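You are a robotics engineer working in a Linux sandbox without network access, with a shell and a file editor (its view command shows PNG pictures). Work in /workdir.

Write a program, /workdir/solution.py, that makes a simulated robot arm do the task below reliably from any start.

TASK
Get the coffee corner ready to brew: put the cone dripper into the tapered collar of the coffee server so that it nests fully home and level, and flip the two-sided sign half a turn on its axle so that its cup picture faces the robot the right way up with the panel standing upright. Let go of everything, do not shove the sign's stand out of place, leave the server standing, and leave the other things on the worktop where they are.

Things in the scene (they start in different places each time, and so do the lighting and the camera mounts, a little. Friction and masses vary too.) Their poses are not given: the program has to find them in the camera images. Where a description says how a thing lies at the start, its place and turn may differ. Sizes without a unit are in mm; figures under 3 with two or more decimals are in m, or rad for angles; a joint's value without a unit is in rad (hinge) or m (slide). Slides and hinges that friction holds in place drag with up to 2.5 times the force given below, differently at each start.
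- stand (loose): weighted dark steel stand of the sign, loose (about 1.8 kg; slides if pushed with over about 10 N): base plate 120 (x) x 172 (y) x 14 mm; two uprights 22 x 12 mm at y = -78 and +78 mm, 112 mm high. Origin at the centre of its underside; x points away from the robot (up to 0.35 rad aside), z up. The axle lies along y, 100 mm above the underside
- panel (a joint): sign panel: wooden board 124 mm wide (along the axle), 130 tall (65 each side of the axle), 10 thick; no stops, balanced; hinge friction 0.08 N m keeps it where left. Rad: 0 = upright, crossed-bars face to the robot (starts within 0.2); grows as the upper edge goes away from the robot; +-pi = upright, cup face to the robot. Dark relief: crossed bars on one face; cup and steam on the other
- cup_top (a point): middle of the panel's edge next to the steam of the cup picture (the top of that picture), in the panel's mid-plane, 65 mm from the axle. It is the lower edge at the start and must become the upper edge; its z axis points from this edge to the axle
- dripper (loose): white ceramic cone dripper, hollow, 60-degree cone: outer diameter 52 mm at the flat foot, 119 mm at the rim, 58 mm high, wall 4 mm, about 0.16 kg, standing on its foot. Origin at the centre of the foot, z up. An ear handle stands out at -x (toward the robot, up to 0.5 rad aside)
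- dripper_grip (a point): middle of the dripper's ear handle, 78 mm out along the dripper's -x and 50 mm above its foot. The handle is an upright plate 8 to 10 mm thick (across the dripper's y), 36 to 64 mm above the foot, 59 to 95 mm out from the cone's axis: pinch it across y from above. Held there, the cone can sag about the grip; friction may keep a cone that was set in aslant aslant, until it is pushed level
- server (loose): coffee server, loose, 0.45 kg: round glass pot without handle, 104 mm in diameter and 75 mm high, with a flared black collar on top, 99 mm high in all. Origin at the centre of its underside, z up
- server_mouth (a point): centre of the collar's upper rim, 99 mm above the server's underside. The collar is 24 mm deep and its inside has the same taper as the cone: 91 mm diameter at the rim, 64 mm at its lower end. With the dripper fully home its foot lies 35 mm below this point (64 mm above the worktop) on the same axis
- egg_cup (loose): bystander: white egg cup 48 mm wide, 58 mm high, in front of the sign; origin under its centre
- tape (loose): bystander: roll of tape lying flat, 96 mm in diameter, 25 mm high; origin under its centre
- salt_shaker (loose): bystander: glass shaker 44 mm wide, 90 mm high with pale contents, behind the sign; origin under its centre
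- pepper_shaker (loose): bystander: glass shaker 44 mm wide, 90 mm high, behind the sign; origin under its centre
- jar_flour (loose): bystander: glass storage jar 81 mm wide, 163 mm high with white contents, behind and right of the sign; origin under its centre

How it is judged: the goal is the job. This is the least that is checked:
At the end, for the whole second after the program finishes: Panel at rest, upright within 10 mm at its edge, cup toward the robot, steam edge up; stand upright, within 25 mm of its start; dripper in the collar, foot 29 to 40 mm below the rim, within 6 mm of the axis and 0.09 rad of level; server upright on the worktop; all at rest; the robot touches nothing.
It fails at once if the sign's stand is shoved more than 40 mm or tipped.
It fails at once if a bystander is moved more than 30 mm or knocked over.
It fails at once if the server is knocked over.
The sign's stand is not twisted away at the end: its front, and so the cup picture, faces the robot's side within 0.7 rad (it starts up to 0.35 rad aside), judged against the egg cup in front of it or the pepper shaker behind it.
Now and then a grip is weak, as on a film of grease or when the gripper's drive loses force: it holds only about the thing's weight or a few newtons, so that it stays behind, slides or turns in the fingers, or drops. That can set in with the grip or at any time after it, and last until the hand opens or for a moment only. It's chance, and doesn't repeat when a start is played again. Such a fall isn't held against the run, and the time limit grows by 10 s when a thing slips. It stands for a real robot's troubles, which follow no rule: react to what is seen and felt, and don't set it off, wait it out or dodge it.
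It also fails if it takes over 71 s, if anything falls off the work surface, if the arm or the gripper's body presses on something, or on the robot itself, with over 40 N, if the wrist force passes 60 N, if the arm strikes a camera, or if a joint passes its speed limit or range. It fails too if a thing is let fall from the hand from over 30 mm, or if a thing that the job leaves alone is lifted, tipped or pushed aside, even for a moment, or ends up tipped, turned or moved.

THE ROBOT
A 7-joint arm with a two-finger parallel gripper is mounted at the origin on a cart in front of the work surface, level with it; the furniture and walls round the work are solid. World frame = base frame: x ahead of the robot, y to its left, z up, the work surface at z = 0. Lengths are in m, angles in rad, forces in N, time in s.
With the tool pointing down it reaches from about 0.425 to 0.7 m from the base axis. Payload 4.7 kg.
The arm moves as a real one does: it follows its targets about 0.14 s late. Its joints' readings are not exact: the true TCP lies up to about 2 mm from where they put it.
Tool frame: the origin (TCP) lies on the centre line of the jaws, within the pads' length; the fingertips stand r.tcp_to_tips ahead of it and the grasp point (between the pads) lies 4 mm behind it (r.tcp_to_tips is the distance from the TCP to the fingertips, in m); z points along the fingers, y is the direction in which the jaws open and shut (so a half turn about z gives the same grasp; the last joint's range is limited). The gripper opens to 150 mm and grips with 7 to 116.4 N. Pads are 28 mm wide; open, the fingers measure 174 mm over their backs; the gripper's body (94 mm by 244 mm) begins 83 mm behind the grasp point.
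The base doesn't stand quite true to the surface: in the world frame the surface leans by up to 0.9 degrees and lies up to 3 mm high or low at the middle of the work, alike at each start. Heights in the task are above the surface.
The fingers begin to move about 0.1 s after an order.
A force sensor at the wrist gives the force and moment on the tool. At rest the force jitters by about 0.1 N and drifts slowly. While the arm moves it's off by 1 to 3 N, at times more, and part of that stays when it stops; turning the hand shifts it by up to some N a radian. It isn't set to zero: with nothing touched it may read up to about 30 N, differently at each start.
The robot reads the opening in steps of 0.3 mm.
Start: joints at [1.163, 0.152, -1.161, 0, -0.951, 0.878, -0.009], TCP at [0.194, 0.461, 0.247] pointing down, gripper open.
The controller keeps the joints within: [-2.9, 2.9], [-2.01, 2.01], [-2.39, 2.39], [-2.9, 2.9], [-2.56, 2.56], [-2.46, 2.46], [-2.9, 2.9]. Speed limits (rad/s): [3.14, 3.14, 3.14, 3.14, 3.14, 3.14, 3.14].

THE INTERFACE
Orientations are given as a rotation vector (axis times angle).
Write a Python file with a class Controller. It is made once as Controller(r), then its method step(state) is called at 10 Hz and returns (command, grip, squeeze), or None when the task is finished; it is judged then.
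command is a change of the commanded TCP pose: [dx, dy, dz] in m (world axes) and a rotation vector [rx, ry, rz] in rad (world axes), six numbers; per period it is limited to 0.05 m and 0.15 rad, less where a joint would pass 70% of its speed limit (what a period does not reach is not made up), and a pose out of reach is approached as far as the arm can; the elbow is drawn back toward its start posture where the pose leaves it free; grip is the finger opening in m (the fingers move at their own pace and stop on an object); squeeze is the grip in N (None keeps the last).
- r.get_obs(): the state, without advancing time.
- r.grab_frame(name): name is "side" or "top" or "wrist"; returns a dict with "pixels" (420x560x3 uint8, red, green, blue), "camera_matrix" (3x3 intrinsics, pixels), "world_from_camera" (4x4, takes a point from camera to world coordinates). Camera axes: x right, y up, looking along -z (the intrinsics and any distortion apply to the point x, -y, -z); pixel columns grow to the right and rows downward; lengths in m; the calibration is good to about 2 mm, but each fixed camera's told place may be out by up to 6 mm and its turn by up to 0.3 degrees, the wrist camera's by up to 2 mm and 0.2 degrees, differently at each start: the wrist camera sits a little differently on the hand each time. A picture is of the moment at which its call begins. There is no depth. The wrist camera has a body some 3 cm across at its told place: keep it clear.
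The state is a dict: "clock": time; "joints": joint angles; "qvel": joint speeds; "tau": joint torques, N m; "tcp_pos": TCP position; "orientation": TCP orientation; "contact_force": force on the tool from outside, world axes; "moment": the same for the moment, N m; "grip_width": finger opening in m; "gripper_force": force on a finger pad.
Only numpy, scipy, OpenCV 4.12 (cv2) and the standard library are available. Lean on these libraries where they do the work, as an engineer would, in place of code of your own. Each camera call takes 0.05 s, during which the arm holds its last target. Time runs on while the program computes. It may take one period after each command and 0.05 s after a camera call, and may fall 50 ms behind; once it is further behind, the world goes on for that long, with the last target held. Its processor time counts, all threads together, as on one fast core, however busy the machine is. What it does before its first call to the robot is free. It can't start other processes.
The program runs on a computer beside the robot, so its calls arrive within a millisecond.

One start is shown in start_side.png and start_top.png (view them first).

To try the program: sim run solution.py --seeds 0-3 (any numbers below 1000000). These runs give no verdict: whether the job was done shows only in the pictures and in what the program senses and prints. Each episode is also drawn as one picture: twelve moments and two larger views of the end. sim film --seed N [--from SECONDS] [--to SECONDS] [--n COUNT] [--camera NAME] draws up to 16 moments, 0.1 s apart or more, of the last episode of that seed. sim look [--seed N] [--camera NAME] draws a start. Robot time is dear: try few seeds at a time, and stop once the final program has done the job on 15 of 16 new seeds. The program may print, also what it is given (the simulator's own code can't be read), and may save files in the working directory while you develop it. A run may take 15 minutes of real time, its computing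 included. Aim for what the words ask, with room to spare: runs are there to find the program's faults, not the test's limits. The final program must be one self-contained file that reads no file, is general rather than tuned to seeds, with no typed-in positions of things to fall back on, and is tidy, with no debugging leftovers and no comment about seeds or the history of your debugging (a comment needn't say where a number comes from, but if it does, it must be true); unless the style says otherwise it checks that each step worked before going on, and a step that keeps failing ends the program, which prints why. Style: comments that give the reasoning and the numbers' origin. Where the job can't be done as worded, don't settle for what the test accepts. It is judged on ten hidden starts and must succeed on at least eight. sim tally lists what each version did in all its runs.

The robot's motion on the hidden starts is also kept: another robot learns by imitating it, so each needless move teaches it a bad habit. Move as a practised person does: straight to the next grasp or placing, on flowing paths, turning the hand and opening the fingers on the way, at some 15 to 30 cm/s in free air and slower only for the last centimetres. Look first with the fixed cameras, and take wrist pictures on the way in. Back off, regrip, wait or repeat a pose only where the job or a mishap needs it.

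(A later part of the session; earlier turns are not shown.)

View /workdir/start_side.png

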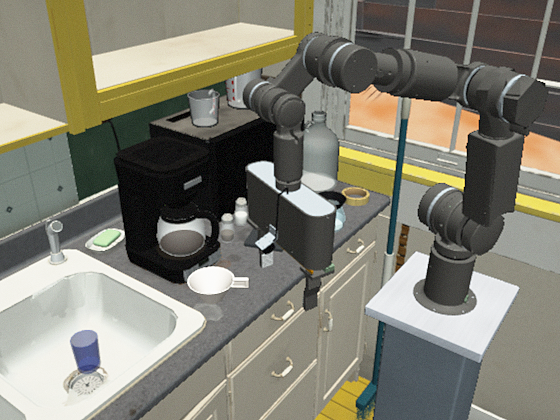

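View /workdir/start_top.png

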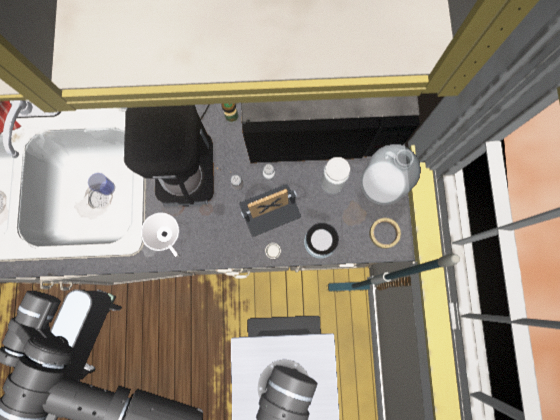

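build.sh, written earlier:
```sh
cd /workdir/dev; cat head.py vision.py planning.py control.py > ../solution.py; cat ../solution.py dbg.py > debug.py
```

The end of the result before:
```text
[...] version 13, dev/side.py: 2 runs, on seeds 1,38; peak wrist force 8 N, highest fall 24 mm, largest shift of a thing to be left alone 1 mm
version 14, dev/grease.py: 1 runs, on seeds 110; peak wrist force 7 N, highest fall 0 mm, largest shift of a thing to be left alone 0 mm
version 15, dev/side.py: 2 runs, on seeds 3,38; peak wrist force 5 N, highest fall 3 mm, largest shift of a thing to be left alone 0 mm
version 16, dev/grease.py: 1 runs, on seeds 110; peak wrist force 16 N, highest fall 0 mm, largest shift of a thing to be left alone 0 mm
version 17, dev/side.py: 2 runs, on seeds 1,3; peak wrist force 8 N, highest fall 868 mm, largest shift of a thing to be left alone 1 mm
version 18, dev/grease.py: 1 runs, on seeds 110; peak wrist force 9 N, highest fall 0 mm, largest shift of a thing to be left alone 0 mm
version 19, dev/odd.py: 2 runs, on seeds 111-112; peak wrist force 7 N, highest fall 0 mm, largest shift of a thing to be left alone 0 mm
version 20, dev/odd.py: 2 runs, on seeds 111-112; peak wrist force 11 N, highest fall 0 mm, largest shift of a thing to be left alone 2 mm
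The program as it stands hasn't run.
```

```bash
cd /workdir && cat dev/dbg.py dev/build.sh dev/show.py; ls -t data | head -30
```

```text

# ---- development harness only
import pickle, time as _t, os
np.set_printoptions(precision=4,suppress=True,linewidth=170)
_C=Controller; _fit=Thing.fit; _L=dict(log=[],frames=[],fits=[])
def _f(s,view,*a,**k):
    s.support=-1;ok=_fit(s,view,*a,**k)
    _L['fits'].append((_L['frames'][-1][1],len(_L['frames'])-1,type(s).__name__,bool(ok),s.support,s.p.copy()));return ok
Thing.fit=_f
class _R:
    def __init__(s,r): s.r=r; s.tcp_to_tips=r.tcp_to_tips; s.get_obs=r.get_obs
    def grab_frame(s,n):
        t=s.r.get_obs()['clock'];f=s.r.grab_frame(n);_L['frames'].append((n,t,f));return f
class Controller(_C):
    def __init__(s,r):
        for v in _L.values(): v.clear()
        _C.__init__(s,_R(r))
    def tamper(s,out): return out
    def step(s,st):
        out=None
        try:
            out=super().step(st)
            if out is not None: out=s.tamper(out)
        finally:
            g=s.script;n=''
            while g is not None: n+=g.gi_code.co_name+'/';g=g.gi_yieldfrom
            _L['log'].append((st,s.q.copy(),out and out[1:],None if s.held is None else s.held.copy(),n[4:]))
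            if out is None:
                n='/workdir/data/r%d.pkl'%(_t.time_ns()//1000%10**8);pickle.dump(_L,open(n,'wb'));print(n)
                g=[f for f in _L['fits'] if f[2]=='Sign' and f[3]];a=[f for f in g if f[5][4]<1][-1]
                print('sign',g[-1][5],'moved',(g[-1][5]-a[5])[:4],'sup %.2f'%g[-1][4],'aside',s.aside,'frames',len(_L['frames']),'failed',[(round(f[0],1),f[2],round(float(f[4]),2)) for f in _L['fits'] if not f[3]][:12])
                late=[]
                for n_,t_,f_ in _L['frames']:
                    if n_=='wrist' and t_>g[-1][0]+.4:
                        z=Sign(g[-1][5]);v=View(f_,True)
                        if z.share_in(v)>.5 and _fit(z,v,[.005,.005,.003,.05,.2],.004): late.append(round(float(z.p[4]),3))
                print('later',late[:4])
                if s.dripper: print('dripper-server',s.dripper.p[:3]-s.server.p,'tilt %.3f'%s.dripper.tilt(),'share %.2f'%s.server.best_share)
        return out
cd /workdir/dev; cat head.py vision.py planning.py control.py > ../solution.py; cat ../solution.py dbg.py > debug.py
for f in side grease; do cat debug.py $f.tail > $f.py; done; python3 -m py_compile side.py grease.py
import sys;sys.path.insert(0,'/workdir')
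from u import *
import solution as S
L=pickle.load(open(sys.argv[1],'rb'));mode=sys.argv[2]
t0,t1=(float(sys.argv[3]),float(sys.argv[4])) if len(sys.argv)>3 else (0,99)
if 'f' in mode:
    for t,i,n,ok,sup,p in L['fits']:
        if t0<=t<=t1 and (sup>=0 or ok):
            v=S.View(L['frames'][i][2],L['frames'][i][0]=='wrist');print('%.2f'%t,n,ok,'%.2f'%sup,len(getattr(S,n)(p).outline(v,p)[0]),p)
if 'l' in mode:
    f0=L['log'][3][0]['contact_force']
    for st,q,o,h,n in L['log']:
        if t0<=st['clock']<=t1: print('%.2f'%st['clock'],q.round(3),st['tcp_pos'],(st['contact_force']-f0).round(1),'%.4f %.0f'%(st['grip_width'],st['gripper_force']),'' if h is None else (h[:3,3]*1000).round(1).tolist()+[round(float(np.arctan2(h[0,2],h[2,2])),3)],n[-22:])
if 'i' in mode:
    ims=[]
    for i,(n,t,f) in enumerate(L['frames']):
        if not t0<=t<=t1: continue
        im=f['pixels'][...,::-1].copy();v=S.View(f,n=='wrist')
        for _,j,nm,ok,sup,p in L['fits']:
            if j==i:
                for u in getattr(S,nm)(p).outline(v,p)[1]: cv2.circle(im,tuple(u.round().astype(int)),1,(0,255,0) if ok else (0,0,255),-1)
        im=im[:300];cv2.putText(im,'%.2f'%t,(5,290),0,.6,(0,255,255));ims.append(im)
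    if len(ims)>20: ims=[ims[int(k)] for k in np.linspace(0,len(ims)-1,20)]
    while len(ims)%4: ims.append(ims[0]*0)
    cv2.imwrite('/workdir/m.png',cv2.resize(np.vstack([np.hstack(ims[i:i+4]) for i in range(0,len(ims),4)]),None,fx=.85,fy=.85,interpolation=3))
r83370280.pkl
r68118210.pkl
r90653550.pkl
r90590209.pkl
r78333674.pkl
r93707487.pkl
r46875263.pkl
layouts.pkl
r7609038.pkl
r71285597.pkl
r68313892.pkl
r77864783.pkl
r18885110.pkl
r14911802.pkl
r12199842.pkl
r85160991.pkl
r1933213.pkl
r77418776.pkl
r45057144.pkl
r11435104.pkl
r5270016.pkl
r97549324.pkl
r94709247.pkl
r1930765.pkl
r1646602.pkl
r98452758.pkl
r39690160.pkl
r36094971.pkl
r29726339.pkl
r19070954.pkl
```

```bash
cd /workdir && python3 - <<'E'
import pickle,glob,os,numpy as np
for f in sorted(glob.glob('data/r*.pkl'),key=os.path.getmtime)[-45:]:
    try: L=pickle.load(open(f,'rb'))
    except Exception as e: continue
    if 'fits' not in L or not L['fits']: continue
    print(f,[(round(x[0],1),x[2][:3],round(float(x[4]),2),round(float(np.hypot(*x[5][4:6])),3),round(float(x[5][2]),4)) for x in L['fits'][-2:]])
E
```

```text
data/r14421461.pkl [(12.5, 'Dri', 1.0, 0.014, 0.0654), (13.2, 'Dri', 1.0, 0.015, 0.0654)]
data/r34827579.pkl [(13.0, 'Dri', 1.0, 0.008, 0.1295), (14.9, 'Dri', 1.0, 0.012, 0.0645)]
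data/r37746162.pkl [(12.1, 'Dri', 1.0, 0.015, 0.151), (14.2, 'Dri', 1.0, 0.015, 0.0622)]
data/r43851247.pkl [(14.0, 'Dri', 1.0, 0.01, 0.1339), (15.8, 'Dri', 1.0, 0.009, 0.0628)]
Traceback (most recent call last):
  File "<stdin>", line 6, in <module>
TypeError: hypot() takes from 2 to 3 positional arguments but 1 were given
```

```bash
cd /workdir && python3 - <<'E'
import pickle,glob,os,numpy as np
for f in sorted(glob.glob('data/r*.pkl'),key=os.path.getmtime)[-45:]:
    try: L=pickle.load(open(f,'rb'))
    except Exception as e: continue
    d=[x for x in L.get('fits',[]) if x[2]=='Dripper']
    print(f,[(round(x[0],1),round(float(x[4]),2),round(float(np.hypot(*x[5][4:6])),3),round(float(x[5][2]),4)) for x in d[-2:]])
E
```

```text
data/r14421461.pkl [(12.5, 1.0, 0.014, 0.0654), (13.2, 1.0, 0.015, 0.0654)]
data/r34827579.pkl [(13.0, 1.0, 0.008, 0.1295), (14.9, 1.0, 0.012, 0.0645)]
data/r37746162.pkl [(12.1, 1.0, 0.015, 0.151), (14.2, 1.0, 0.015, 0.0622)]
data/r43851247.pkl [(14.0, 1.0, 0.01, 0.1339), (15.8, 1.0, 0.009, 0.0628)]
data/r58459359.pkl [(0.1, 0.98, 0.0, 0.0)]
data/r78000879.pkl [(13.2, 1.0, 0.002, 0.1278), (15.2, 1.0, 0.011, 0.0649)]
data/r79342637.pkl [(11.2, 1.0, 0.005, 0.1436), (13.1, 1.0, 0.013, 0.0664)]
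data/r85479655.pkl [(13.5, 1.0, 0.009, 0.1201), (15.4, 1.0, 0.013, 0.0653)]
data/r62764222.pkl [(12.8, 1.0, 0.009, 0.1311), (14.8, 1.0, 0.01, 0.0646)]
data/r76097380.pkl [(13.6, 1.0, 0.003, 0.1102), (15.3, 1.0, 0.016, 0.0668)]
data/r76435747.pkl [(13.8, 1.0, 0.015, 0.1552), (15.8, 1.0, 0.044, 0.0655)]
data/r78128880.pkl [(13.7, 1.0, 0.01, 0.1249), (15.7, 1.0, 0.012, 0.0648)]
data/r19070954.pkl [(14.5, 1.0, 0.017, 0.1403), (16.6, 1.0, 0.02, 0.062)]
data/r29726339.pkl [(14.1, 1.0, 0.002, 0.1177), (16.0, 1.0, 0.013, 0.0649)]
data/r36094971.pkl [(13.7, 1.0, 0.003, 0.1252), (15.6, 1.0, 0.012, 0.0659)]
data/r39690160.pkl [(16.5, 1.0, 0.01, 0.1021), (18.7, 1.0, 0.007, 0.0622)]
data/r98452758.pkl [(13.8, 1.0, 0.009, 0.1021), (15.8, 1.0, 0.009, 0.0623)]
data/r1646602.pkl [(14.8, 1.0, 0.004, 0.1404), (17.0, 1.0, 0.012, 0.062)]
data/r1930765.pkl [(14.0, 1.0, 0.014, 0.1553), (16.0, 1.0, 0.039, 0.0654)]
data/r94709247.pkl [(23.0, 1.0, 0.004, 0.1291), (25.0, 1.0, 0.011, 0.0648)]
data/r97549324.pkl [(15.2, 1.0, 0.014, 0.0645), (16.0, 1.0, 0.014, 0.065)]
data/r5270016.pkl [(17.7, 1.0, 0.012, 0.0639), (18.5, 1.0, 0.012, 0.0643)]
data/r11435104.pkl [(15.4, 1.0, 0.013, 0.0625), (16.1, 1.0, 0.016, 0.0631)]
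data/r45057144.pkl [(40.2, 0.55, 1.075, 0.0225), (40.2, 0.46, 0.0, 0.0639)]
data/r77418776.pkl [(50.5, 0.7, 1.066, 0.0225), (50.5, 0.56, 0.004, 0.064)]
data/r1933213.pkl [(57.2, 0.59, 1.074, 0.0225), (57.2, 0.34, 0.0, 0.064)]
data/r85160991.pkl [(19.6, 1.0, 0.382, 0.007), (19.7, 1.0, 0.393, 0.007)]
data/r12199842.pkl [(25.4, 1.0, 0.007, 0.0625), (26.1, 1.0, 0.008, 0.063)]
data/r14911802.pkl [(18.7, 1.0, 0.009, 0.0625), (19.4, 1.0, 0.01, 0.0627)]
data/r18885110.pkl [(18.5, 1.0, 0.011, 0.0639), (19.2, 1.0, 0.011, 0.0643)]
data/r77864783.pkl [(13.8, 1.0, 0.007, 0.0663), (14.6, 1.0, 0.005, 0.0665)]
data/r68313892.pkl [(9.3, 0.65, 1.085, 0.0225), (9.3, 0.38, 0.0, 0.064)]
data/r71285597.pkl [(10.4, 0.67, 1.082, 0.0225), (10.4, 0.33, 0.0, 0.064)]
data/r7609038.pkl [(45.5, 1.0, 0.01, 0.0661), (46.2, 1.0, 0.012, 0.0665)]
data/r46875263.pkl [(1.1, 0.82, 0.01, 0.0), (1.5, 0.8, 0.01, 0.0)]
data/r93707487.pkl [(25.1, 1.0, 0.01, 0.0625), (25.9, 1.0, 0.011, 0.0629)]
data/r78333674.pkl [(21.5, 1.0, 0.011, 0.0664), (22.2, 1.0, 0.013, 0.0666)]
data/r90590209.pkl [(0.1, 0.99, 0.0, 0.0)]
data/r90653550.pkl [(1.1, 0.9, 0.012, 0.0), (1.3, 0.9, 0.029, 0.0)]
data/r68118210.pkl [(22.0, 1.0, 0.014, 0.064), (22.6, 1.0, 0.015, 0.0651)]
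data/r83370280.pkl [(25.4, 1.0, 0.015, 0.0618), (26.2, 1.0, 0.02, 0.0621)]
```

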